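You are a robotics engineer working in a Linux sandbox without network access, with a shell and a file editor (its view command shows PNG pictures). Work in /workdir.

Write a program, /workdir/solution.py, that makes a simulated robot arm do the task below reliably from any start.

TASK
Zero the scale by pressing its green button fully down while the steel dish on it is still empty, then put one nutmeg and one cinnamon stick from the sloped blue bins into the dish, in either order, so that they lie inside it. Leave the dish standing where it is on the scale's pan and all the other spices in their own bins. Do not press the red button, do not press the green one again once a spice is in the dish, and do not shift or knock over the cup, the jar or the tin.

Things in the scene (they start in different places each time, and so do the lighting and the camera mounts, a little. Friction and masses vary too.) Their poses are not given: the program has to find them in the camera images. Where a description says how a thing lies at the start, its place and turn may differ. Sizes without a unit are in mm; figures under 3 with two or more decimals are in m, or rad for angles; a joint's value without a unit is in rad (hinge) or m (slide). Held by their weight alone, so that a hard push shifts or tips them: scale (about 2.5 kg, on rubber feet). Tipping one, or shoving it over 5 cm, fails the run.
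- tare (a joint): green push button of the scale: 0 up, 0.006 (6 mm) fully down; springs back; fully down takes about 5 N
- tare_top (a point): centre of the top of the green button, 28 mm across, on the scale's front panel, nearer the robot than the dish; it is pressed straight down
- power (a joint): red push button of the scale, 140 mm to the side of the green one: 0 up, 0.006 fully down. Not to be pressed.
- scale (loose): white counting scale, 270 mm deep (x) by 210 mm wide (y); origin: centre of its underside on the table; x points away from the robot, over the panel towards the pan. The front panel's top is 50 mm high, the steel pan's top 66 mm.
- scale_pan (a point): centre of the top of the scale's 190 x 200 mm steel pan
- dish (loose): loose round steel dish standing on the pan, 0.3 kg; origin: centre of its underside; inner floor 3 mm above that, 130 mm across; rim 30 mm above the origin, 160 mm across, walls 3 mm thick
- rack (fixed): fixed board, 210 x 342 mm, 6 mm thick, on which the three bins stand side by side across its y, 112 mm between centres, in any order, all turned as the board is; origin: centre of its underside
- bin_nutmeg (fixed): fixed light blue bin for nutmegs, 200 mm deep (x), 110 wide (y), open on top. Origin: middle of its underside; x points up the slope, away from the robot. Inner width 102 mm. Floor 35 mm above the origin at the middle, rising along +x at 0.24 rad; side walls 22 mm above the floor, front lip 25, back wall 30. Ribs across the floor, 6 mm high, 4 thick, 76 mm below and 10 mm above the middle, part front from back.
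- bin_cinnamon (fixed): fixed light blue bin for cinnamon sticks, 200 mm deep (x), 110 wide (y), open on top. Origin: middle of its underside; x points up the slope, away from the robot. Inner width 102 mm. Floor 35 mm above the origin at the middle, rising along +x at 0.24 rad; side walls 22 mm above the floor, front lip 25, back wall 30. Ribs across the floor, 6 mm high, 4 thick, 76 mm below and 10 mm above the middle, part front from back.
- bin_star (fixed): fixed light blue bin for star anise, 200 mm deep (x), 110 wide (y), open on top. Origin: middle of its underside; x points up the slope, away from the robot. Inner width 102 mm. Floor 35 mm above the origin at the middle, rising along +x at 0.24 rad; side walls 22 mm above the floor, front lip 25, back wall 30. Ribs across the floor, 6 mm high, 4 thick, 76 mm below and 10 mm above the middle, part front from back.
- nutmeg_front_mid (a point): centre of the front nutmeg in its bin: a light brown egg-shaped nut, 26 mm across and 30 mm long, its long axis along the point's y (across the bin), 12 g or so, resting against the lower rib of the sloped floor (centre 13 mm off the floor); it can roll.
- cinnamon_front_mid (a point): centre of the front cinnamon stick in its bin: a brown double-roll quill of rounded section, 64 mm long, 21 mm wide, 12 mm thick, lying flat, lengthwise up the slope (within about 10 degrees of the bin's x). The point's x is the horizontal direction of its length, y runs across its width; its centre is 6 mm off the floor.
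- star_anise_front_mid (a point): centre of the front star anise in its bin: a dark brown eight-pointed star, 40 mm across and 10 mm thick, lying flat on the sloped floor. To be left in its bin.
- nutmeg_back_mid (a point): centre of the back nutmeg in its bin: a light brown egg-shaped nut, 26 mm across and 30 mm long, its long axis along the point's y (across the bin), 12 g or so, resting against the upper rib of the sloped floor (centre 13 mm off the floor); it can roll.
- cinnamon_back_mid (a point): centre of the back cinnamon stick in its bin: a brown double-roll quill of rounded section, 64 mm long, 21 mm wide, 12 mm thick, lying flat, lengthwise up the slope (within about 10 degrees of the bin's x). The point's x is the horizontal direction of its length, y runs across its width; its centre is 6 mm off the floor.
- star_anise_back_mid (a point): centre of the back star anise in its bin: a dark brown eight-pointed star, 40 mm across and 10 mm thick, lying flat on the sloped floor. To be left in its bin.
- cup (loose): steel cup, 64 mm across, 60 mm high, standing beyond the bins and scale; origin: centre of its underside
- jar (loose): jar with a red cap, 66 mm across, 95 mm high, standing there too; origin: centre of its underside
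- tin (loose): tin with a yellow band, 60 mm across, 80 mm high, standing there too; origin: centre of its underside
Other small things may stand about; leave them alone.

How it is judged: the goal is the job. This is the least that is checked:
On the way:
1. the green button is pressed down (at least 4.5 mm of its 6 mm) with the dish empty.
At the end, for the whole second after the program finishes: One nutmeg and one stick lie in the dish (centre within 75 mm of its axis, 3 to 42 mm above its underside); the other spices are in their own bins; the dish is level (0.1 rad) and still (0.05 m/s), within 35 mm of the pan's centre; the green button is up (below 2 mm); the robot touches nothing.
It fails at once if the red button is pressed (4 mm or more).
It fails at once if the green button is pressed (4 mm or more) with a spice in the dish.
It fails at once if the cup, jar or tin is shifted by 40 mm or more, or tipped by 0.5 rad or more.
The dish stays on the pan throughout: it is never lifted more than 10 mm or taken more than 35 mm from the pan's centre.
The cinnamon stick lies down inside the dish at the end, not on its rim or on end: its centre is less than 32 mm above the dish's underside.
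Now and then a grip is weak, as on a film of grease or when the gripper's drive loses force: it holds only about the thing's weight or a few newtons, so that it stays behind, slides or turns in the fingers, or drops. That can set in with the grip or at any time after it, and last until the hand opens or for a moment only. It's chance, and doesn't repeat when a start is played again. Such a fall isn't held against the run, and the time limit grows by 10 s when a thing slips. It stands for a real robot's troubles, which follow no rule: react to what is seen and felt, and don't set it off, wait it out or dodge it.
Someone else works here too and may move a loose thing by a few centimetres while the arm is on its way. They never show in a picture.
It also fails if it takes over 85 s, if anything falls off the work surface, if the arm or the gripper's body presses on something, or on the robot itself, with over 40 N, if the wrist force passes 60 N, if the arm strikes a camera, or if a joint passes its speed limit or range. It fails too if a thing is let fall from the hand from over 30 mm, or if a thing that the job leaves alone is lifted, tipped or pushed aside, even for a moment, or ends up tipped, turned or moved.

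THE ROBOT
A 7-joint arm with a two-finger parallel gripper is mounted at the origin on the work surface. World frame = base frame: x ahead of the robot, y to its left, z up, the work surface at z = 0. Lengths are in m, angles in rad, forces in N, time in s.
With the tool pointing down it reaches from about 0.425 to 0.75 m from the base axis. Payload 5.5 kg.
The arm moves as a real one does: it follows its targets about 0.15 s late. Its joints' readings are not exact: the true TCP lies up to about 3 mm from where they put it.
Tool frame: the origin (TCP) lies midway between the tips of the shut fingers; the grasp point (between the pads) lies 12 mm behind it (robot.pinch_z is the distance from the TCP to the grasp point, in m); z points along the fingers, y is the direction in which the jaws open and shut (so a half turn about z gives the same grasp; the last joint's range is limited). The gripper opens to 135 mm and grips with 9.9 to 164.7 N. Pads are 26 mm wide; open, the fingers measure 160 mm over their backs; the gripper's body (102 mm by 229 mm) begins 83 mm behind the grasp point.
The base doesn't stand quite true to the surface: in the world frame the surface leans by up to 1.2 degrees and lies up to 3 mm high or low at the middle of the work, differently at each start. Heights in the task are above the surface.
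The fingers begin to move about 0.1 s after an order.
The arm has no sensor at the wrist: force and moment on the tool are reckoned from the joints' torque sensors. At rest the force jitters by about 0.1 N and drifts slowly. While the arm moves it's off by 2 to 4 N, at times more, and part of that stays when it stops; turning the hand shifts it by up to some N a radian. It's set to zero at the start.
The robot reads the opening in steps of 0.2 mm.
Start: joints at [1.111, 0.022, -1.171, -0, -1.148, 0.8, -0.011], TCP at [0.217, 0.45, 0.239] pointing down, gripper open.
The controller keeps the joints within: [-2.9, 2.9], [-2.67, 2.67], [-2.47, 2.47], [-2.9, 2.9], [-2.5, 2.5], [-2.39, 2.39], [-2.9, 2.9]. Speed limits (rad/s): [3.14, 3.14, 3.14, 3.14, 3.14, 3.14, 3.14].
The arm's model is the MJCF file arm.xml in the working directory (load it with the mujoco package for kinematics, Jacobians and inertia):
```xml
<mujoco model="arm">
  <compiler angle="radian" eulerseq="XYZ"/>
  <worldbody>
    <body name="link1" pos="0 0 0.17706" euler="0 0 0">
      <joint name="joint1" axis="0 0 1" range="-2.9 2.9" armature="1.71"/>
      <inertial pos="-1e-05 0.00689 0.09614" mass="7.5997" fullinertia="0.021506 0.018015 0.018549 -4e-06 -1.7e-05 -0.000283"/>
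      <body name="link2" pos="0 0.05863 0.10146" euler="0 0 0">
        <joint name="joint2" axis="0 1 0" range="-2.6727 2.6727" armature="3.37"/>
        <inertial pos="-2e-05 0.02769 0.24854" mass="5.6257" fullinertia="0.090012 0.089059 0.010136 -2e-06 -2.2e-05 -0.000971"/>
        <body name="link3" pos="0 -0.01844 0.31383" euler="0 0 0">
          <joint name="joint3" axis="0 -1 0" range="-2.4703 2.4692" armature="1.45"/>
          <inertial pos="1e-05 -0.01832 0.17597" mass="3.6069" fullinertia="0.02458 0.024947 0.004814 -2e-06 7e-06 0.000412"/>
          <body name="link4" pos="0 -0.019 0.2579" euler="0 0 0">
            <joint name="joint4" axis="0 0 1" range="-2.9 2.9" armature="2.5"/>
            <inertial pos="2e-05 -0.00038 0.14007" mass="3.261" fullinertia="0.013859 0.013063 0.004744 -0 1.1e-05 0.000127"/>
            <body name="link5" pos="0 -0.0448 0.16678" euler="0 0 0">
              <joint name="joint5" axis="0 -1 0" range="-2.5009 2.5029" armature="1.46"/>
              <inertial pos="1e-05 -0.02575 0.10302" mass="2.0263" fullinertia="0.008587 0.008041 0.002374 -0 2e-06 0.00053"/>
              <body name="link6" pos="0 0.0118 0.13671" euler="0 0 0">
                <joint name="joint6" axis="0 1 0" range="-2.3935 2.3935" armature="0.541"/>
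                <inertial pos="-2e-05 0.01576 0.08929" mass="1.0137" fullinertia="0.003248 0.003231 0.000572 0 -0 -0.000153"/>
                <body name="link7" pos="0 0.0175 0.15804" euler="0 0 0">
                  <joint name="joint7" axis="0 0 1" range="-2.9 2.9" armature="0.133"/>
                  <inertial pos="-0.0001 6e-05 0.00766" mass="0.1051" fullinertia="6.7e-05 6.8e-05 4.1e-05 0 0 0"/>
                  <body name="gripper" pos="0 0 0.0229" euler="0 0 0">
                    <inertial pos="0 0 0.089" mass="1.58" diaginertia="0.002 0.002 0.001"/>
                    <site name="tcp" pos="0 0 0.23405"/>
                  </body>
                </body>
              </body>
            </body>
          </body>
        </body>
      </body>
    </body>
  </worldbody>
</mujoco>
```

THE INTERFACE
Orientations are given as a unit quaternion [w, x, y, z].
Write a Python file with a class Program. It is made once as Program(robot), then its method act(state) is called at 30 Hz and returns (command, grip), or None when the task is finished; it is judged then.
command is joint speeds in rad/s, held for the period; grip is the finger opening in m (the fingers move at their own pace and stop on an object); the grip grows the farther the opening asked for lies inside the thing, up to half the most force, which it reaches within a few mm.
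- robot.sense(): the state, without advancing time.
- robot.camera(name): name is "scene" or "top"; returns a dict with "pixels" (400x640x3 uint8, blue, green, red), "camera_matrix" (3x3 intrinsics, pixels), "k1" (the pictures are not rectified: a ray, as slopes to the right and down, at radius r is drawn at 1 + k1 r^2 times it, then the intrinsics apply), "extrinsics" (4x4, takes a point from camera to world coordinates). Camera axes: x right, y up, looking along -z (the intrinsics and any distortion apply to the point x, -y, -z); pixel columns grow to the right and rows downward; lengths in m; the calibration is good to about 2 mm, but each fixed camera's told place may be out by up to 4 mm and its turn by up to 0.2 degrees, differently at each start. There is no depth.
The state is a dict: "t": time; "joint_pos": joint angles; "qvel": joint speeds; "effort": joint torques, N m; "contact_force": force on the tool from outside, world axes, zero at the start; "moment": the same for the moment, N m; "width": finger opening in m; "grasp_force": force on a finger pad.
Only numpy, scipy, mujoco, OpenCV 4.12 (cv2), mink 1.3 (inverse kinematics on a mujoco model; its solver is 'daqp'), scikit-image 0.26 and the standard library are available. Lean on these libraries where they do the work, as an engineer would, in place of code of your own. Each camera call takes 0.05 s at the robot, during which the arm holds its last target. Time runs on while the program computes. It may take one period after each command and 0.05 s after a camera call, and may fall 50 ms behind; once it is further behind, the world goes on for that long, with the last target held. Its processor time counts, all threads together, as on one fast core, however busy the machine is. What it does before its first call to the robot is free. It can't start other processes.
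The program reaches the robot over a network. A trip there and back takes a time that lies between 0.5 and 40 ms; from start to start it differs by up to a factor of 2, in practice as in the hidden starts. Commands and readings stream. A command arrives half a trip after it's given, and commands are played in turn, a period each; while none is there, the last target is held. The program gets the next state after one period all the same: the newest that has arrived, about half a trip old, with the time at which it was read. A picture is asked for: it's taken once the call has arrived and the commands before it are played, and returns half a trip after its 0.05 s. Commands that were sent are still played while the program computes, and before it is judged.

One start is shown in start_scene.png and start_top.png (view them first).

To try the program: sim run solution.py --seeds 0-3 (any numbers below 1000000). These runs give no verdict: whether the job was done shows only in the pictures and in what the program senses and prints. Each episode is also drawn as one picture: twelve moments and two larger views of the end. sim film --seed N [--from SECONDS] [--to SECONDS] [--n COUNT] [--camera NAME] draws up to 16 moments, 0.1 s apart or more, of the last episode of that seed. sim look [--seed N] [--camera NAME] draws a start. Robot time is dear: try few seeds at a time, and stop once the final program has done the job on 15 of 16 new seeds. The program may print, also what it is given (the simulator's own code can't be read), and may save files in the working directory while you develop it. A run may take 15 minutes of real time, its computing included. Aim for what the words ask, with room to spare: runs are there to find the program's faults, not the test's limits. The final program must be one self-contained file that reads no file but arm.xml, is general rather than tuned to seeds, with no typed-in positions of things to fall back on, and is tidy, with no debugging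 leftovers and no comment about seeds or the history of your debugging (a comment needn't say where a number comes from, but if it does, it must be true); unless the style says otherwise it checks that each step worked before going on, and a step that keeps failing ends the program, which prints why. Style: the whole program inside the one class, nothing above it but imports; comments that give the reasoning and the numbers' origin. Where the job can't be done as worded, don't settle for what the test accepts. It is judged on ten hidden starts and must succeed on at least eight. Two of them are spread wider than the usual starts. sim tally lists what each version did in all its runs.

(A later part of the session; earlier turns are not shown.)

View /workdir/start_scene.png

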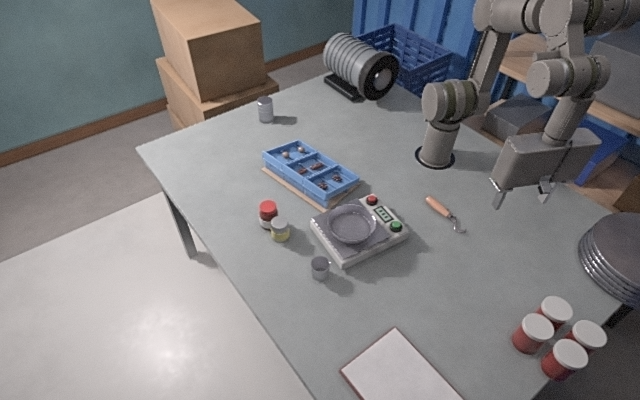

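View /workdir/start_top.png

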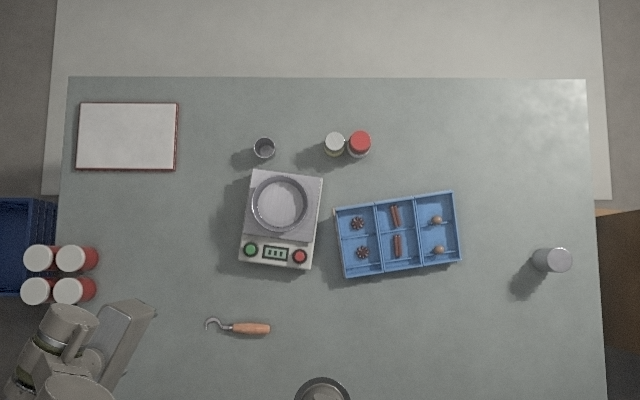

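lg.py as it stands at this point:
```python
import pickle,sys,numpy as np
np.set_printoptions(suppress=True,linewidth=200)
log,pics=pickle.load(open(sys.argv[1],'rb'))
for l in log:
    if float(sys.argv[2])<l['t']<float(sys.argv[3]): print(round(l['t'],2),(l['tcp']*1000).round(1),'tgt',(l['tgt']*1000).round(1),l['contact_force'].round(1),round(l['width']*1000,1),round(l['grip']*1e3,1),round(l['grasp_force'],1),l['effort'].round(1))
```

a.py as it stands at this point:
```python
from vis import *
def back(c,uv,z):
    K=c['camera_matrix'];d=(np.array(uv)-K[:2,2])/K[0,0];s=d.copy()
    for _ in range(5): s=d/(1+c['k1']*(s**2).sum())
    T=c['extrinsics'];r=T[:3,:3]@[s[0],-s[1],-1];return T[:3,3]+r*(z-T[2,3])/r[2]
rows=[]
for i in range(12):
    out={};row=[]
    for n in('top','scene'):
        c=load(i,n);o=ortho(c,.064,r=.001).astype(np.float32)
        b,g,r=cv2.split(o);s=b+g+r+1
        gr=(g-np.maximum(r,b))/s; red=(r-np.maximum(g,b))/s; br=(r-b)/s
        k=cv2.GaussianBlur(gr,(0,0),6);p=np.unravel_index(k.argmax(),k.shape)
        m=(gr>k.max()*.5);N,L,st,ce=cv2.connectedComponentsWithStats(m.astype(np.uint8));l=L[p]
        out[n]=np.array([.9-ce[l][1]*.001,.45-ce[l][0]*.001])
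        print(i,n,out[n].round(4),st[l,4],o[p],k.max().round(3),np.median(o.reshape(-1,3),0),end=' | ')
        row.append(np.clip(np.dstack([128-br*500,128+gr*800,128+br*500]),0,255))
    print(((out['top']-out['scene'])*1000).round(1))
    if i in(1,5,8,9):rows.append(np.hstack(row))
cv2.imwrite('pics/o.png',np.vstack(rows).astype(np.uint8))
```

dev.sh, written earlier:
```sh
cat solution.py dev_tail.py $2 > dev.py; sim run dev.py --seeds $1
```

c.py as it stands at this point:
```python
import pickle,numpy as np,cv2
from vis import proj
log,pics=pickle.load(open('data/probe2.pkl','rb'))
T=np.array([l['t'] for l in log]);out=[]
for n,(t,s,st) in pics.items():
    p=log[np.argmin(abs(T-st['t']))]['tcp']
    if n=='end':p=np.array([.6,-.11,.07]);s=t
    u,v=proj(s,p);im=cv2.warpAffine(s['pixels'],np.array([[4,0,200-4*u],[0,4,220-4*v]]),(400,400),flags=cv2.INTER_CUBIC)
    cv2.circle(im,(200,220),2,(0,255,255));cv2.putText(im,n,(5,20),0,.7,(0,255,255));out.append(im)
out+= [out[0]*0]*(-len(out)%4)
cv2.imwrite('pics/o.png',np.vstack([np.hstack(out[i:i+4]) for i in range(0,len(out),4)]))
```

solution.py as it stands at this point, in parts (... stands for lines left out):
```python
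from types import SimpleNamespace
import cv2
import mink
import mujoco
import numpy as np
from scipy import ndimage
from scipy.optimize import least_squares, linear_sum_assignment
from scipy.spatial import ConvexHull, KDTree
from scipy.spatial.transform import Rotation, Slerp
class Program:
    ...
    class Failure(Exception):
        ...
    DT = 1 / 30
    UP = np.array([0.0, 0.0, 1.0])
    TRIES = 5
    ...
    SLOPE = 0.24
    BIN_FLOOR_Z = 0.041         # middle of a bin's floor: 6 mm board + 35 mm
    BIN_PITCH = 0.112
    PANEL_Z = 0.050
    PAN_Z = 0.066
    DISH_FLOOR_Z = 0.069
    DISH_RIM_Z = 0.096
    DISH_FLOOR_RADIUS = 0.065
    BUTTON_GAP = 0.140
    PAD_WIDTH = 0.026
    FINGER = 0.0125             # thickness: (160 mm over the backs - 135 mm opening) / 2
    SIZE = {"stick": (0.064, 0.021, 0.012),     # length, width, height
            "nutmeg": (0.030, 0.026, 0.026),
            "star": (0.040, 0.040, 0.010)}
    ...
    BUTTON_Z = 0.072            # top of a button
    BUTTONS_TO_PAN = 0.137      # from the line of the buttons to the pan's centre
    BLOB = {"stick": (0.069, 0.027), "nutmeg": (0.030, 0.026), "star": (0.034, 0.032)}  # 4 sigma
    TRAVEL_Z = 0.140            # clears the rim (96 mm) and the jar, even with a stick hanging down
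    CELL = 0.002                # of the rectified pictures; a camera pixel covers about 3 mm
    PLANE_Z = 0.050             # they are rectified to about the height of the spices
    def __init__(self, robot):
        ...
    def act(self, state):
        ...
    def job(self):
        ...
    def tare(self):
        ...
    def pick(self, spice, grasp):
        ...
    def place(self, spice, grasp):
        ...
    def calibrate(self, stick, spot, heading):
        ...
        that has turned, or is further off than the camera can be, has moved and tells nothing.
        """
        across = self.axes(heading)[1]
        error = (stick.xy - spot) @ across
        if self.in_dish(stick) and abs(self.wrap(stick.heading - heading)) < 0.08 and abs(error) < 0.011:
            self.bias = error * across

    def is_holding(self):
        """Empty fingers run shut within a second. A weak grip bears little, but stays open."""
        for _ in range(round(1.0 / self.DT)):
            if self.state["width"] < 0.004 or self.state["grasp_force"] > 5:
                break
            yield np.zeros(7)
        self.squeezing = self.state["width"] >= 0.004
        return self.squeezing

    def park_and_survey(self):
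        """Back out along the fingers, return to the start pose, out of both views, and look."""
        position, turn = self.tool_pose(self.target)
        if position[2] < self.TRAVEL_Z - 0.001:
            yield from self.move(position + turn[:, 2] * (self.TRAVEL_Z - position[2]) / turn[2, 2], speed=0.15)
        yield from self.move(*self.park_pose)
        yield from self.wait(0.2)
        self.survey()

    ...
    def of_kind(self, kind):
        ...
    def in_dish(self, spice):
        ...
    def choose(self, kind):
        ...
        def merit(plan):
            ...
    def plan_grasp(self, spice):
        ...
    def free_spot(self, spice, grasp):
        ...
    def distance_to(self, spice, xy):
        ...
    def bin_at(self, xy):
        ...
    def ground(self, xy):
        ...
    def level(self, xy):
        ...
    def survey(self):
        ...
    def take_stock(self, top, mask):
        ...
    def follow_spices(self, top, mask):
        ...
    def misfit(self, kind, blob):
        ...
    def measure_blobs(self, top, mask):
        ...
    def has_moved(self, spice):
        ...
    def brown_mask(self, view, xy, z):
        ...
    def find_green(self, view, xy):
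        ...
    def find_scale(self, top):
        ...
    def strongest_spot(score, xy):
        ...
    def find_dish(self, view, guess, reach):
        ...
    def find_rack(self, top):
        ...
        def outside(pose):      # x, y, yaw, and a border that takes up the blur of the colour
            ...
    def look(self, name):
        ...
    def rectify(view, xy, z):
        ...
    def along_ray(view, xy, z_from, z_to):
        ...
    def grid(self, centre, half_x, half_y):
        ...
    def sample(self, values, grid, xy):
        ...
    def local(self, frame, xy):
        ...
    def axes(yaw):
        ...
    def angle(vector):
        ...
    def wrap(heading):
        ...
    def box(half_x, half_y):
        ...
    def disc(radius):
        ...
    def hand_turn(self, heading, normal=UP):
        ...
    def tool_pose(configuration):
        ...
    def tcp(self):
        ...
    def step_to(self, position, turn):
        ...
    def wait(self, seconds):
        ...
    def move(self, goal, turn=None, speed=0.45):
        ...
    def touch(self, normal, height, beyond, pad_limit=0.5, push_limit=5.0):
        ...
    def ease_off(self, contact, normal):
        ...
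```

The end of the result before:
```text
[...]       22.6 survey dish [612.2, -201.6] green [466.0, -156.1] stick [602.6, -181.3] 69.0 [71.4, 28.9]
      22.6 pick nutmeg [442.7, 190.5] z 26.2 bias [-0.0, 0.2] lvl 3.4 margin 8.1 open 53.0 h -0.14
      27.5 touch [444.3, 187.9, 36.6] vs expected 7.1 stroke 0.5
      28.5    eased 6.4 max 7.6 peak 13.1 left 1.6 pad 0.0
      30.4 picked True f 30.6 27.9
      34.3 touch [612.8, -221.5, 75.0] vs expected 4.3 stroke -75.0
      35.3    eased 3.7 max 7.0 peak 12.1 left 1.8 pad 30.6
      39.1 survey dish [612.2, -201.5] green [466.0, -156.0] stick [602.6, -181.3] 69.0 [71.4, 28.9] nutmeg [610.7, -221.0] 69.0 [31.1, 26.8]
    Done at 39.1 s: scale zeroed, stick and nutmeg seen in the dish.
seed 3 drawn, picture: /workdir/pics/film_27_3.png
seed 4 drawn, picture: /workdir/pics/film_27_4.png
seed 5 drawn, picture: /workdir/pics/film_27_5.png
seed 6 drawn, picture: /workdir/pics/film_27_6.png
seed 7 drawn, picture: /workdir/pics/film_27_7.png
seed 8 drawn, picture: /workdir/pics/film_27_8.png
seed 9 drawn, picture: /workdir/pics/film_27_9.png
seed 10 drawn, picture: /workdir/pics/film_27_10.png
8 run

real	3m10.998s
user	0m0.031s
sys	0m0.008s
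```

```bash
cd /workdir; cat > diff.py <<'E'
import pickle,sys,numpy as np,cv2
from solution import Program
p=Program(None);out=[]
xy=p.grid((.6,0),.28,.46)
for f in sys.argv[1:]:
    log,pics=pickle.load(open(f,'rb'));T=[dict(v,pixels=v['pixels'].astype(np.float32)) for t,n,v in pics if n=='top']
    a,b=(p.rectify(v,xy,.05) for v in (T[0],T[-1]))
    o=np.hstack([np.clip(x,0,255).astype(np.uint8)[::-1,::-1] for x in (b*128,128+(b-a)*200)]).copy()
    cv2.putText(o,f[9:-4],(5,15),0,.5,(0,255,255));out.append(o)
out+=[out[0]*0]*(len(out)%2)
cv2.imwrite('pics/o.png',np.vstack([np.hstack(out[i:i+2]) for i in range(0,len(out),2)]))
E
python diff.py data/run_153* data/run_154* data/run_155*
```

View /workdir/pics/o.png

```bash
cd /workdir; python lg.py data/run_15458_19325.pkl 11.9 13.3 | cut -c1-90
```

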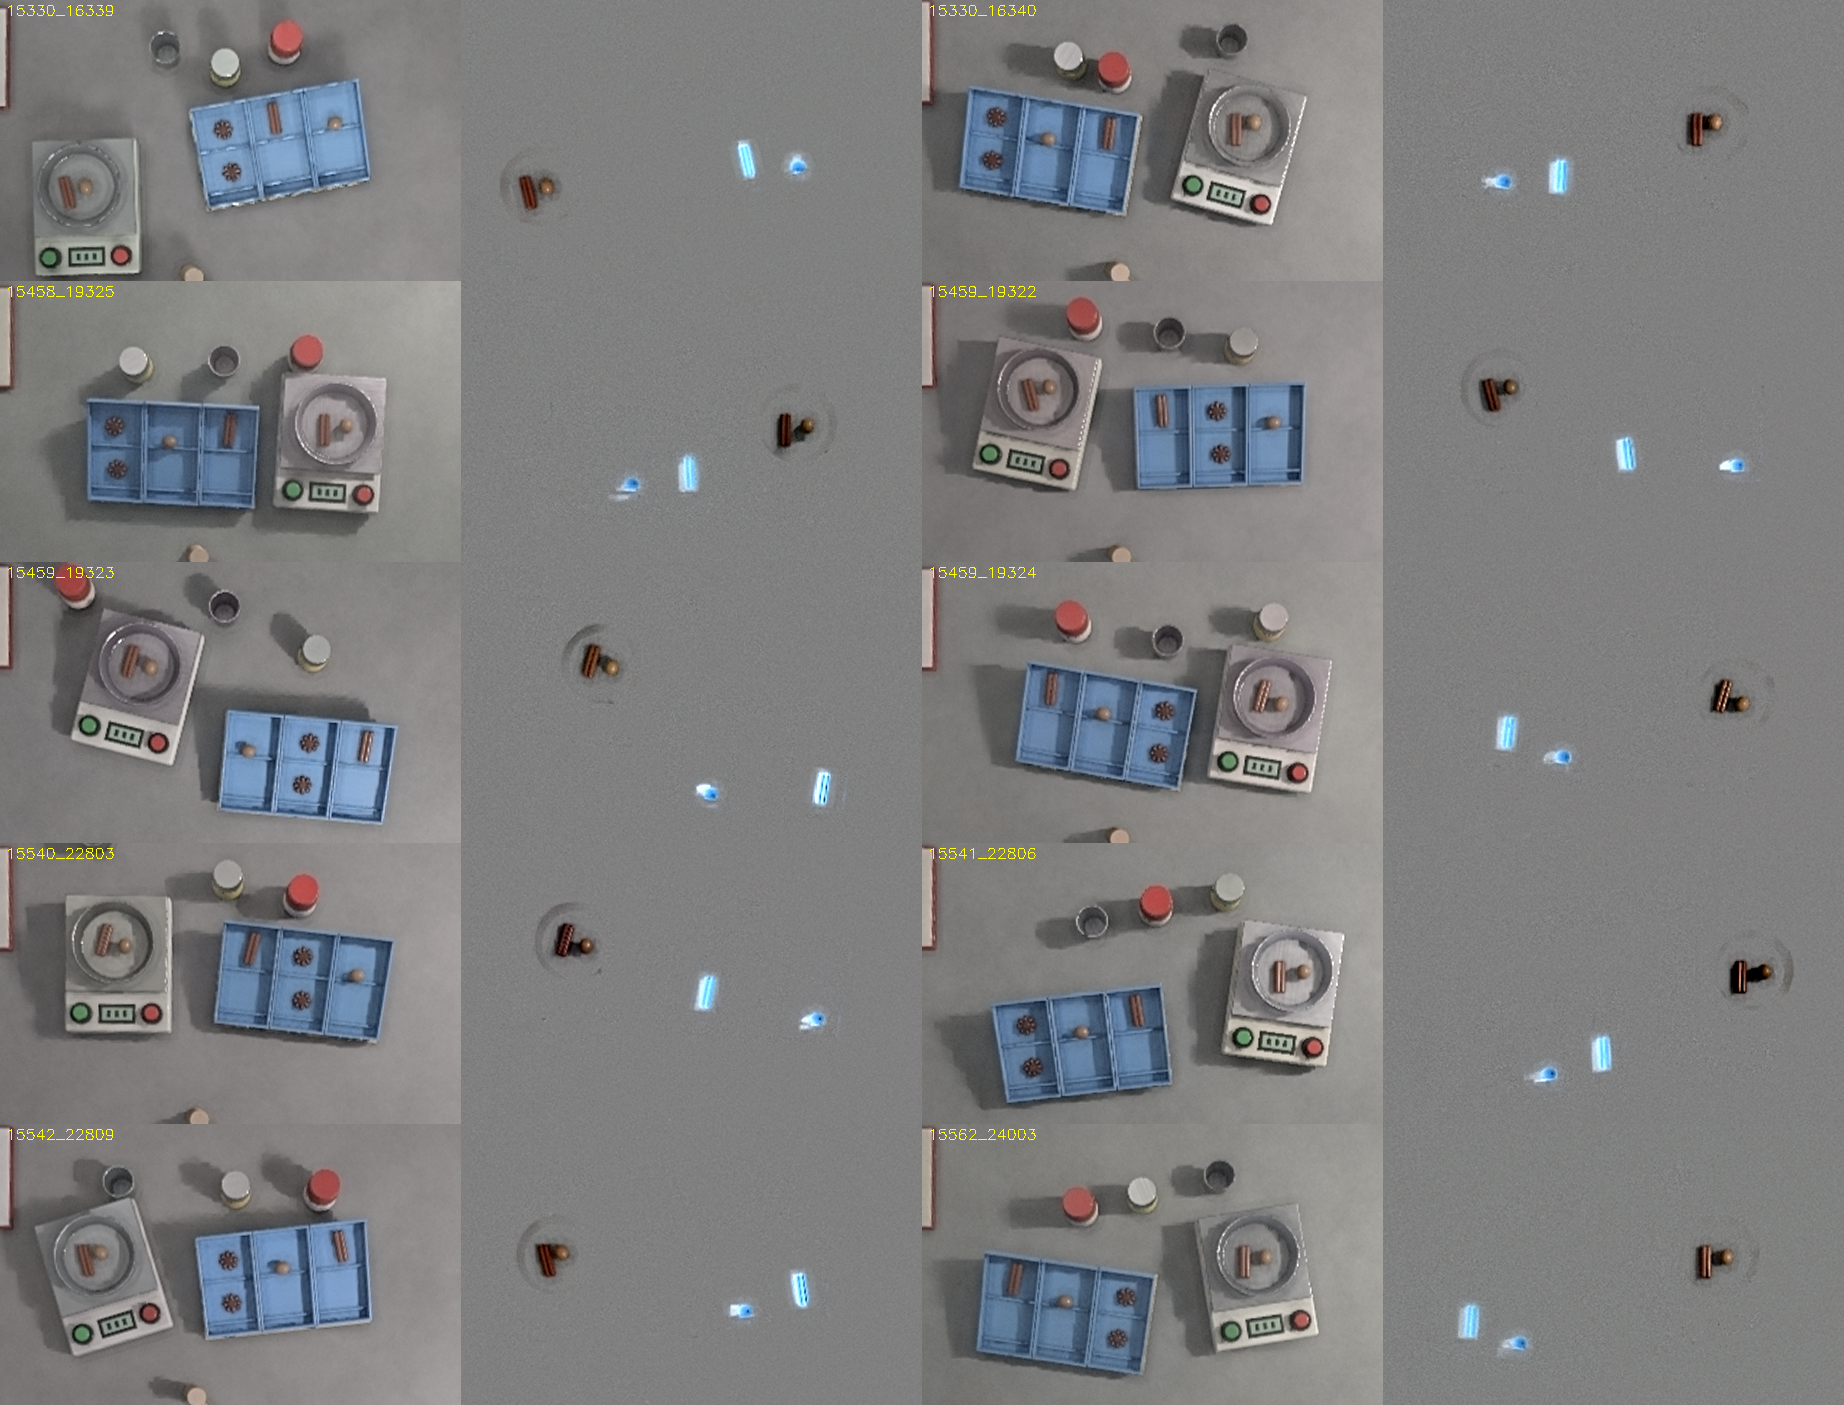

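```text
11.91 [499.4   4.   37.4] tgt [498.9   4.2  36.7] [ 1.2 -4.7  2.6] 24.6 19.0 0.0 [-7.4  3.
11.94 [499.4   4.   37.4] tgt [498.9   4.2  36.7] [ 1.1 -4.6  2.6] 23.7 18.0 0.0 [-7.4  3.
11.97 [499.4   4.   37.4] tgt [498.9   4.2  36.7] [ 1.1 -4.5  2.6] 22.6 17.0 0.0 [-7.5  3.
12.01 [499.4   4.   37.4] tgt [498.9   4.2  36.7] [ 1.  -4.6  2.6] 21.7 16.0 0.0 [-7.5  3.
12.04 [499.4   4.   37.4] tgt [498.9   4.2  36.7] [ 1.1 -4.5  2.6] 20.7 20.0 9.9 [-7.6  3.
12.07 [499.4   4.   37.4] tgt [498.9   4.2  36.7] [ 1.1 -4.6  2.6] 20.1 19.4 52.7 [-7.6  3
12.11 [499.4   4.   37.4] tgt [498.9   4.2  36.7] [ 1.1 -4.6  2.6] 19.8 19.1 82.4 [-7.6  3
12.14 [499.4   4.   37.4] tgt [498.9   4.2  36.7] [ 1.1 -4.7  2.5] 19.8 19.1 82.4 [-7.6  3
12.18 [499.4   4.   37.4] tgt [498.9   4.2  36.8] [ 1.1 -4.8  2.6] 19.8 19.1 82.4 [-7.7  3
12.21 [499.4   4.   37.4] tgt [498.8   4.2  37.1] [ 1.  -4.6  2.7] 20.1 19.4 37.6 [-7.7  3
12.24 [499.4   4.   37.4] tgt [498.6   4.2  37.9] [ 1.1 -4.6  2.5] 20.1 19.4 40.5 [-7.6  3
12.28 [499.4   4.   37.4] tgt [498.2   4.2  39.4] [ 1.1 -4.5  2.6] 20.1 19.4 43.0 [-7.8  3
12.31 [499.4   4.   37.4] tgt [497.7   4.3  41.6] [ 1.  -4.6  2.6] 20.1 19.4 43.6 [-7.8  0
12.34 [499.4   4.   37.4] tgt [496.9   4.3  44.6] [ 1.1 -4.7  2.6] 20.1 19.4 39.3 [-7.7 -4
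12.38 [499.4   4.   37.4] tgt [496.    4.3  48.5] [ 1.  -4.6  2.6] 20.3 19.6 36.5 [ -7.6 -
12.41 [499.4   4.   37.4] tgt [494.9   4.4  53.1] [ 1.  -4.7  2.7] 20.3 19.6 35.7 [ -7.3 -
12.44 [499.4   4.   37.4] tgt [493.6   4.5  58.4] [ 1.1 -4.7  2.7] 20.3 19.6 26.0 [ -7.1 -
12.47 [499.3   4.   37.5] tgt [492.1   4.5  64.4] [ 0.7 -4.7  1. ] 20.7 20.0 8.1 [ -6.5 -6
12.51 [498.8   4.   38.6] tgt [490.5   4.6  70.9] [ 1.8 -5.  -0.1] 20.9 19.0 2.5 [ -5.5 -6
12.54 [497.8   4.   41.1] tgt [488.8   4.7  77.7] [ 3.6 -5.7  0.9] 20.9 18.0 0.8 [ -4.1 -6
12.57 [496.3   3.9  44.8] tgt [487.1   4.8  84.8] [ 2.7 -4.7  0.7] 20.6 17.0 0.0 [ -3.6 -6
12.61 [494.8   3.9  49.7] tgt [485.3   4.9  92. ] [ 3.7 -5.2  0.4] 20.1 16.0 0.0 [ -2.  -6
12.64 [493.3   3.8  55.4] tgt [483.6   5.   99. ] [ 2.2 -6.1 -0.8] 20.0 15.0 0.0 [ -0.3 -6
12.68 [492.    3.8  61.9] tgt [481.9   5.  105.9] [ 1.9 -5.3 -1. ] 19.3 14.0 0.0 [  0.7 -6
12.71 [490.8   3.7  68.8] tgt [480.4   5.1 112.4] [ 2.2 -4.8 -0.2] 18.6 13.0 0.0 [  2.1 -6
12.74 [489.5   3.7  76.1] tgt [478.9   5.2 118.3] [ 2.5 -4.6 -0.5] 17.6 12.0 0.0 [  3.7 -5
12.78 [488.1   3.6  83.5] tgt [477.6   5.3 123.7] [ 3.3 -5.  -0. ] 16.7 11.0 0.0 [  6.  -5
12.81 [486.6   3.6  90.8] tgt [476.5   5.3 128.3] [ 2.2 -5.1  0.1] 15.8 10.0 0.0 [  7.9 -5
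12.84 [485.1   3.6  97.9] tgt [475.5   5.4 132.1] [ 2.  -3.  -0.3] 14.7 9.0 0.0 [  8.8 -54
12.88 [483.6   3.5 104.8] tgt [474.8   5.4 135.1] [ 1.1 -1.5  0.7] 13.7 8.0 0.0 [  9.9 -53
12.91 [482.1   3.5 111.2] tgt [474.2   5.4 137.4] [ 2.  -2.8  1.6] 12.6 7.0 0.0 [ 12.8 -51
12.94 [480.7   3.4 117.1] tgt [473.9   5.4 138.8] [ 2.7 -2.4  1.7] 11.7 6.0 0.0 [ 14.9 -50
12.97 [479.4   3.5 122.3] tgt [473.7   5.4 139.6] [ 2.4 -3.4  1.8] 10.8 5.0 0.0 [ 14.1 -50
13.01 [478.3   3.6 126.8] tgt [473.6   5.4 140. ] [ 1.1 -3.2  1.9] 9.7 4.0 0.0 [ 13.2 -49.
13.04 [477.3   3.9 130.6] tgt [473.6   5.4 140. ] [ 1.6 -3.9  0.3] 8.7 3.0 0.0 [ 13.6 -49.
13.07 [476.5   4.1 133.6] tgt [473.6   5.4 140. ] [ 2.  -3.9  0.1] 7.6 2.0 0.0 [ 13.7 -49.
13.11 [475.8   4.3 135.9] tgt [473.6   5.4 140. ] [ 1.7 -4.6  0.3] 6.7 1.0 0.0 [ 14.  -49.
13.14 [475.3   4.4 137.5] tgt [473.6   5.4 140. ] [ 2.1 -4.   0.3] 5.8 0.0 0.0 [ 13.7 -49.
13.18 [475.    4.6 138.6] tgt [473.6   5.4 140. ] [ 2.4 -4.  -0. ] 4.7 0.0 0.0 [ 13.7 -50.
13.21 [474.7   4.8 139.3] tgt [473.6   5.5 140. ] [ 2.8 -4.   0. ] 3.7 0.0 0.0 [ 13.7 -50.
13.24 [474.5   4.9 139.7] tgt [473.6   6.2 140.2] [ 3.1 -4.3  0.3] 2.7 0.0 0.0 [ 13.9 -51.
13.28 [474.3   5.  139.9] tgt [473.7   7.9 140.5] [ 2.8 -4.5  0. ] 1.7 0.0 0.0 [ 14.1 -51.
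```

```bash
cd /workdir; python - <<'E'
s=open('solution.py').read()
a=s.index("    def is_holding");b=s.index("    def park_and_survey")
s=s[:a]+'''    def is_holding(self):
        """Whether the fingers have stopped on something. Empty ones run shut, which tells them from a weak grip."""
        widths = []
        while self.state["width"] >= 0.004 and self.state["grasp_force"] < 5:
            widths.append(self.state["width"])
            if len(widths) > 6 and widths[-7] - widths[-1] < 0.0005:
                break
            yield np.zeros(7)
        self.squeezing = self.state["width"] >= 0.004
        return self.squeezing

'''+s[b:]
open('solution.py','w').write(s)
E
cat > drop_tail.py <<'E'

Dev=Program
class Program(Dev):
    done=();until=-1;plan=None
    def place(self,s,g):
        if s.kind not in self.done:
            self.done+=(s.kind,);u=np.random.default_rng(int(abs(self.dish[0])*1e3)+len(self.done)+os.getpid()).uniform(.05,.85)
            self.plan=(np.linalg.norm(self.tcp()[:2]-self.dish)*(1-u),u)
        return (yield from Dev.place(self,s,g))
    def act(self,st):
        r=Dev.act(self,st)
        if r and self.plan and np.linalg.norm(self.tcp()[:2]-self.dish)<self.plan[0]:
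            self.say('DROP',self.tcp(),'u %.2f'%self.plan[1]);self.plan=None;self.until=st['t']+.25;self.w=st['width']+.003
        if r and st['t']<self.until: return r[0],self.w
        return r
E
time bash dev.sh 11-18 drop_tail.py | grep -v -e eased
```

```text
seed 11: ran (19.67 s, 0.17 s of it while the program computed)
  peaks (forces smoothed over 0.04 s; joint_speed as a share of its limit): {'wrist_N': 18.7, 'joint_speed': 0.76}
  printed:
    data/run_15693_32310.pkl
      0.0 survey dish [523.1, -230.5] green [400.9, -137.7]
      5.5 touch [401.5, -137.9, 62.3] vs expected -9.8 stroke 6.4
      6.0 pick stick [521.5, 198.4] z 32.9 bias [0.0, 0.0] lvl -1.9 margin 10.1 open 46.0 h -0.03
      11.5 touch [524.7, 199.6, 26.5] vs expected -4.8 stroke 0.2
      14.6 picked True f 31.3 20.3
      15.0 DROP [510.5, 177.5, 145.0] u 0.05
    The stick slipped out on the way.
    Stopped at 18.0 s: one of these is nowhere to be seen: ['stick', 'star', 'star']
seed 12: ran (48.18 s, 0.23 s of it while the program computed)
  peaks (forces smoothed over 0.04 s; joint_speed as a share of its limit): {'wrist_N': 17.8, 'joint_speed': 0.7}
  printed:
    data/run_15693_32311.pkl
      0.0 survey dish [644.8, 269.4] green [508.1, 340.7]
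      5.2 touch [508.6, 341.0, 61.9] vs expected -10.1 stroke 6.3
      5.7 pick stick [397.8, -412.6] z 32.8 bias [0.0, 0.0] lvl -0.0 margin 11.7 open 47.0 h -0.30
      11.2 touch [398.7, -414.4, 34.5] vs expected 1.7 stroke 0.4
      14.2 picked True f 31.3 20.3
      15.8 DROP [647.2, -53.2, 144.4] u 0.55
    The stick slipped out on the way.
      18.5 survey dish [644.8, 269.4] green [508.0, 340.6] stick [691.6, 130.8] 0.0 [68.5, 29.0]
      18.5 pick stick [691.6, 130.8] z 0.0 bias [0.0, 0.0] lvl -2.6 margin 5.0 open 83.0 h 1.28
      23.9 touch [695.0, 124.5, 0.6] vs expected 3.2 stroke 0.3
      27.0 picked True f 31.4 62.4
      30.8 touch [644.7, 269.1, 70.4] vs expected 4.6 stroke -70.4
      34.1 survey dish [644.8, 269.4] green [508.1, 340.7] stick [644.4, 272.9] 69.0 [73.4, 31.1]
      34.1 pick nutmeg [382.2, -293.1] z 25.7 bias [0.0, 0.0] lvl 1.4 margin 7.5 open 52.0 h -0.13
      39.5 touch [384.2, -296.8, 32.3] vs expected 5.2 stroke 0.3
      42.5 picked True f 29.1 27.0
      44.0 DROP [626.0, 82.9, 144.0] u 0.69
    The nutmeg slipped out on the way.
    Stopped at 46.4 s: one of these is nowhere to be seen: ['stick', 'nutmeg']
seed 13: ran (29.4 s, 0.13 s of it while the program computed)
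  peaks (forces smoothed over 0.04 s; joint_speed as a share of its limit): {'wrist_N': 17.75, 'joint_speed': 0.67}
  printed:
    data/run_15693_32315.pkl
      0.0 survey dish [609.6, 172.5] green [492.6, 275.1]
      4.5 touch [493.0, 275.4, 68.0] vs expected -4.0 stroke 6.4
      5.0 pick stick [425.9, -284.1] z 32.8 bias [0.0, 0.0] lvl 0.3 margin 13.0 open 48.0 h -0.14
      10.2 touch [427.5, -285.3, 33.4] vs expected 0.3 stroke 0.3
    The stick slipped out as it was lifted.
      13.3 picked False f 0.0 3.6
      15.2 survey dish [609.6, 172.5] green [492.5, 275.1] stick [422.8, -282.6] 31.7 [65.3, 25.4]
      15.2 pick stick [422.8, -282.6] z 32.0 bias [0.0, 0.0] lvl 0.6 margin 12.0 open 47.0 h -0.20
      21.2 touch [424.5, -284.2, 32.7] vs expected -0.0 stroke 0.3
      24.2 picked True f 31.3 20.3
      25.3 DROP [573.9, -53.9, 144.5] u 0.53
    The stick slipped out on the way.
      27.7 survey dish [609.6, 172.4] green [492.5, 275.0] stick [600.5, 79.6] 66.0 [70.0, 26.7]
    Stopped at 27.7 s: the stick lies where the fingers cannot get at it
seed 14: ran (30.79 s, 0.13 s of it while the program computed)
  peaks (forces smoothed over 0.04 s; joint_speed as a share of its limit): {'wrist_N': 18.39, 'joint_speed': 0.76}
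  printed:
    data/run_15693_32314.pkl
      0.0 survey dish [604.5, 188.5] green [468.3, 260.8]
      5.2 touch [468.8, 261.1, 62.0] vs expected -10.0 stroke 6.4
      5.7 pick stick [549.0, -178.6] z 32.8 bias [0.0, 0.0] lvl -1.2 margin 12.0 open 47.0 h 0.17
      10.7 touch [551.1, -179.6, 32.7] vs expected 1.0 stroke 0.2
      13.7 picked True f 31.4 20.3
      14.5 DROP [591.1, -8.9, 144.9] u 0.48
    The stick slipped out on the way.
      16.8 survey dish [604.5, 188.5] green [468.3, 260.9] stick [603.1, 178.1] 69.0 [75.1, 30.3]
      16.8 pick nutmeg [502.8, -74.1] z 25.7 bias [0.0, 0.0] lvl -0.8 margin 10.9 open 53.0 h 0.15
      21.8 touch [505.4, -74.4, 30.4] vs expected 5.5 stroke 0.3
      24.8 picked True f 32.7 27.8
      25.6 DROP [545.5, 34.0, 145.7] u 0.41
    The nutmeg slipped out on the way.
      29.1 survey dish [604.5, 186.4] green [468.4, 260.9] stick [625.7, 213.9] 69.0 [75.0, 31.5] nutmeg [618.1, 133.3] 69.0 [33.6, 29.7]
    Done at 29.1 s: scale zeroed, stick and nutmeg seen in the dish.
seed 15: ran (67.28 s, 0.29 s of it while the program computed)
  peaks (forces smoothed over 0.04 s; joint_speed as a share of its limit): {'wrist_N': 21.94, 'joint_speed': 0.76}
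  printed:
    data/run_15729_2262.pkl
      0.0 survey dish [495.8, -273.3] green [383.9, -174.3]
      6.0 touch [384.4, -174.4, 59.5] vs expected -12.5 stroke 6.4
      6.5 pick stick [417.0, 89.5] z 33.1 bias [0.0, 0.0] lvl -4.5 margin 13.0 open 48.0 h -0.24
      11.4 touch [418.8, 89.9, 30.6] vs expected 1.8 stroke 0.1
      14.5 picked True f 31.3 20.3
      15.3 DROP [481.1, -62.9, 145.0] u 0.44
    The stick slipped out on the way.
      18.0 survey dish [495.9, -273.1] green [383.8, -174.4] stick [629.0, -44.4] 0.0 [69.7, 28.8]
      18.0 pick stick [629.0, -44.4] z 0.0 bias [0.0, 0.0] lvl -3.5 margin 14.0 open 49.0 h 1.29
      24.0 touch [629.5, -44.8, -4.5] vs expected -1.0 stroke 0.1
      27.4 picked True f 31.3 20.3
      32.0 touch [516.1, -281.8, 62.7] vs expected -1.7 stroke -62.7
      36.0 survey dish [495.9, -273.2] green [383.8, -174.4] stick [510.6, -277.2] 69.0 [71.0, 29.6]
      36.0 pick nutmeg [407.9, 211.6] z 25.9 bias [-5.9, 1.6] lvl -2.7 margin 8.0 open 52.0 h -0.18
      41.2 touch [416.2, 207.0, 26.5] vs expected 3.3 stroke 0.3
      44.2 picked True f 31.3 27.9
      45.2 DROP [491.7, 5.7, 144.4] u 0.43
    The nutmeg slipped out on the way.
      48.2 survey dish [495.9, -273.2] green [383.8, -174.4] stick [510.6, -277.2] 69.0 [71.0, 29.6] nutmeg [653.0, 227.5] 0.0 [29.0, 26.1]
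      48.2 pick nutmeg [653.0, 227.5] z 0.0 bias [-5.9, 1.6] lvl -2.2 margin 14.0 open 58.0 h -0.18
      53.6 touch [659.6, 225.7, 0.0] vs expected 2.2 stroke 0.3
      57.0 picked True f 30.7 27.9
      61.7 touch [478.2, -271.3, 64.1] vs expected -0.2 stroke -64.1
      65.6 survey dish [495.9, -273.2] green [383.8, -174.4] stick [510.6, -277.2] 69.0 [71.0, 29.6] nutmeg [470.0, -265.4] 69.0 [30.1, 27.6]
    Done at 65.6 s: scale zeroed, stick and nutmeg seen in the dish.
seed 16: ran (60.63 s, 0.12 s of it while the program computed)
  peaks (forces smoothed over 0.04 s; joint_speed as a share of its limit): {'wrist_N': 21.67, 'joint_speed': 0.73}
  printed:
    data/run_15752_3700.pkl
      0.0 survey dish [610.2, 213.9] green [461.7, 278.6]
      4.8 touch [462.2, 278.9, 66.0] vs expected -6.0 stroke 6.4
      5.2 pick stick [422.1, -15.0] z 33.0 bias [0.0, 0.0] lvl 0.3 margin 12.0 open 47.0 h 0.02
      9.9 touch [423.6, -16.2, 35.8] vs expected 2.4 stroke 0.3
      12.9 picked True f 31.3 20.3
      13.4 DROP [447.4, 25.1, 144.4] u 0.18
    The stick slipped out on the way.
      15.6 survey dish [610.3, 213.8] green [461.9, 278.6] stick [565.3, 131.4] 66.0 [73.7, 30.4]
      15.6 pick stick [565.3, 131.4] z 66.0 bias [0.0, 0.0] lvl 1.4 margin 3.9 open 92.0 h 1.38
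      21.1 touch [565.0, 126.3, 67.0] vs expected -0.4 stroke 0.3
      23.9 picked True f 33.0 61.9
    The dish has been moved; following it.
      28.1 touch [612.8, 223.7, 70.7] vs expected 0.7 stroke -70.7
      31.4 survey dish [610.2, 221.9] green [461.8, 278.5] stick [611.7, 229.4] 69.0 [74.2, 31.4]
      31.4 pick nutmeg [376.9, -239.3] z 25.8 bias [0.0, 0.0] lvl 2.1 margin 11.0 open 53.0 h -0.06
      36.6 touch [378.7, -239.3, 36.0] vs expected 8.1 stroke 0.5
      39.5 picked True f 30.2 27.9
      40.5 DROP [506.4, -97.8, 144.3] u 0.34
    The nutmeg slipped out on the way.
      43.0 survey dish [610.2, 222.0] green [461.7, 278.5] stick [611.7, 229.4] 69.0 [74.2, 31.4] nutmeg [716.2, 104.4] 0.0 [31.6, 29.1]
      43.0 pick nutmeg [716.2, 104.4] z 0.0 bias [0.0, 0.0] lvl 1.3 margin 10.1 open 58.0 h -0.32
      48.2 touch [713.0, 106.0, 6.8] vs expected 5.5 stroke 0.5
      51.5 picked True f 32.9 26.5
      54.2 touch [610.8, 189.5, 89.3] vs expected 19.1 stroke -89.3
      58.9 survey dish [610.2, 221.8] green [461.8, 278.6] stick [611.7, 229.4] 69.0 [74.2, 31.4] nutmeg [606.2, 180.0] 69.0 [33.2, 28.8]
    Done at 58.9 s: scale zeroed, stick and nutmeg seen in the dish.
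seed 17: ran (49.28 s, 0.23 s of it while the program computed)
  peaks (forces smoothed over 0.04 s; joint_speed as a share of its limit): {'wrist_N': 22.84, 'joint_speed': 0.76}
  printed:
    data/run_15752_3703.pkl
      0.0 survey dish [526.8, -253.2] green [390.5, -190.9]
      5.7 touch [391.0, -191.0, 62.6] vs expected -9.4 stroke 6.5
      6.2 pick stick [450.4, 179.8] z 33.1 bias [0.0, 0.0] lvl -1.6 margin 11.0 open 46.0 h -0.11
      10.9 touch [451.6, 178.5, 34.5] vs expected 2.9 stroke 0.2
      13.9 picked True f 31.3 20.3
      14.6 DROP [482.1, 92.6, 144.1] u 0.19
    The stick slipped out on the way.
      17.4 survey dish [526.8, -253.2] green [390.5, -190.8] stick [571.3, -85.7] 0.0 [64.9, 26.6]
      17.4 pick stick [571.3, -85.7] z 0.0 bias [0.0, 0.0] lvl -1.1 margin 14.0 open 49.0 h -0.60
      23.7 touch [571.9, -86.1, -1.2] vs expected -0.1 stroke 0.3
      27.1 picked True f 31.3 20.3
      31.5 touch [515.5, -273.0, 66.4] vs expected -0.4 stroke -66.4
      35.4 survey dish [526.8, -253.2] green [390.5, -190.8] stick [514.9, -270.3] 69.0 [70.7, 28.1]
      35.4 pick nutmeg [414.1, 64.9] z 26.2 bias [1.2, 2.2] lvl -0.1 margin 10.7 open 53.0 h -0.05
      40.5 touch [415.4, 63.2, 31.4] vs expected 5.3 stroke 0.5
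      43.4 picked True f 30.5 27.9
      44.5 DROP [532.6, -193.9, 145.8] u 0.82
    The nutmeg slipped out on the way.
      47.5 survey dish [526.8, -253.1] green [390.5, -190.8] stick [514.9, -270.3] 69.0 [70.7, 28.1] nutmeg [549.4, -209.7] 69.0 [29.6, 26.3]
    Done at 47.5 s: scale zeroed, stick and nutmeg seen in the dish.
seed 18: ran (68.88 s, 0.18 s of it while the program computed)
  peaks (forces smoothed over 0.04 s; joint_speed as a share of its limit): {'wrist_N': 18.52, 'joint_speed': 0.76}
  printed:
    data/run_15785_5912.pkl
      0.0 survey dish [604.5, 232.4] green [462.2, 290.5]
      4.8 touch [462.8, 290.9, 65.8] vs expected -6.2 stroke 6.6
      5.2 pick stick [423.7, -350.3] z 32.9 bias [0.0, 0.0] lvl 0.0 margin 10.1 open 46.0 h -0.13
      10.9 touch [425.9, -352.8, 30.3] vs expected -2.9 stroke 0.2
      14.0 picked True f 32.0 20.3
      15.2 DROP [590.8, -85.5, 144.5] u 0.47
    The stick slipped out on the way.
      17.9 survey dish [604.5, 232.5] green [462.2, 290.5] stick [651.1, 110.7] 0.0 [71.2, 30.4]
      17.9 pick stick [651.1, 110.7] z 0.0 bias [0.0, 0.0] lvl 0.1 margin 8.0 open 86.0 h -1.55
      24.8 touch [654.8, 105.5, 2.6] vs expected 2.5 stroke 0.1
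      27.9 picked True f 31.7 62.2
      31.5 touch [604.9, 228.9, 74.5] vs expected 5.2 stroke -74.5
      36.3 survey dish [604.5, 232.6] green [462.1, 290.5] stick [604.0, 232.8] 69.0 [73.8, 32.0]
      36.3 pick nutmeg [410.6, -244.7] z 25.7 bias [0.0, 0.0] lvl -2.2 margin 9.0 open 52.0 h -0.17
      41.6 touch [413.6, -243.1, 29.1] vs expected 5.5 stroke 0.3
      44.6 picked True f 27.9 27.3
      45.3 DROP [452.4, -181.5, 144.0] u 0.15
    The nutmeg slipped out on the way.
      49.3 survey dish [604.6, 232.3] green [462.2, 290.5] stick [604.0, 232.8] 69.0 [73.8, 32.0] nutmeg [480.3, 50.0] 0.0 [31.3, 27.5]
      49.3 pick nutmeg [480.3, 50.0] z 0.0 bias [0.0, 0.0] lvl -0.2 margin 14.0 open 58.0 h -0.17
      55.1 touch [480.9, 49.9, -0.4] vs expected -0.2 stroke 0.3
      58.4 picked True f 30.4 26.2
      62.4 touch [605.1, 200.4, 72.3] vs expected 3.0 stroke -72.3
      67.2 survey dish [604.5, 232.4] green [462.2, 290.5] stick [604.0, 232.8] 69.0 [73.8, 32.0] nutmeg [603.3, 199.6] 69.0 [34.4, 29.7]
    Done at 67.2 s: scale zeroed, stick and nutmeg seen in the dish.
seed 11 drawn, picture: /workdir/pics/film_35_11.png
seed 12 drawn, picture: /workdir/pics/film_35_12.png
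seed 13 drawn, picture: /workdir/pics/film_35_13.png
seed 14 drawn, picture: /workdir/pics/film_35_14.png
seed 15 drawn, picture: /workdir/pics/film_35_15.png
seed 16 drawn, picture: /workdir/pics/film_35_16.png
seed 17 drawn, picture: /workdir/pics/film_35_17.png
seed 18 drawn, picture: /workdir/pics/film_35_18.png
8 run

real	4m1.378s
user	0m0.035s
sys	0m0.000s
```

```bash
cd /workdir; cat > seq.py <<'E'
import pickle,sys,numpy as np,cv2
from solution import Program
p=Program(None);rows=[]
xy=p.grid((.6,0),.3,.47)
for f in sys.argv[1:]:
    log,pics=pickle.load(open(f,'rb'));T=[(t,dict(v,pixels=v['pixels'].astype(np.float32))) for t,n,v in pics if n=='top'][1:]
    r=[]
    for t,v in T[:4]:
        o=np.clip(p.rectify(v,xy,.05)*128,0,255).astype(np.uint8)[::-1,::-1].copy();cv2.putText(o,f[9:-4]+' %.1f'%t,(5,15),0,.5,(0,255,255));r.append(o)
    rows.append(np.hstack(r+[r[0]*0]*(4-len(r))))
cv2.imwrite('pics/o.png',np.vstack(rows))
E
python seq.py data/run_15693_32310.pkl data/run_15693_32311.pkl data/run_15693_32315.pkl data/run_15752_3700.pkl data/run_15785_5912.pkl
```

View /workdir/pics/o.png

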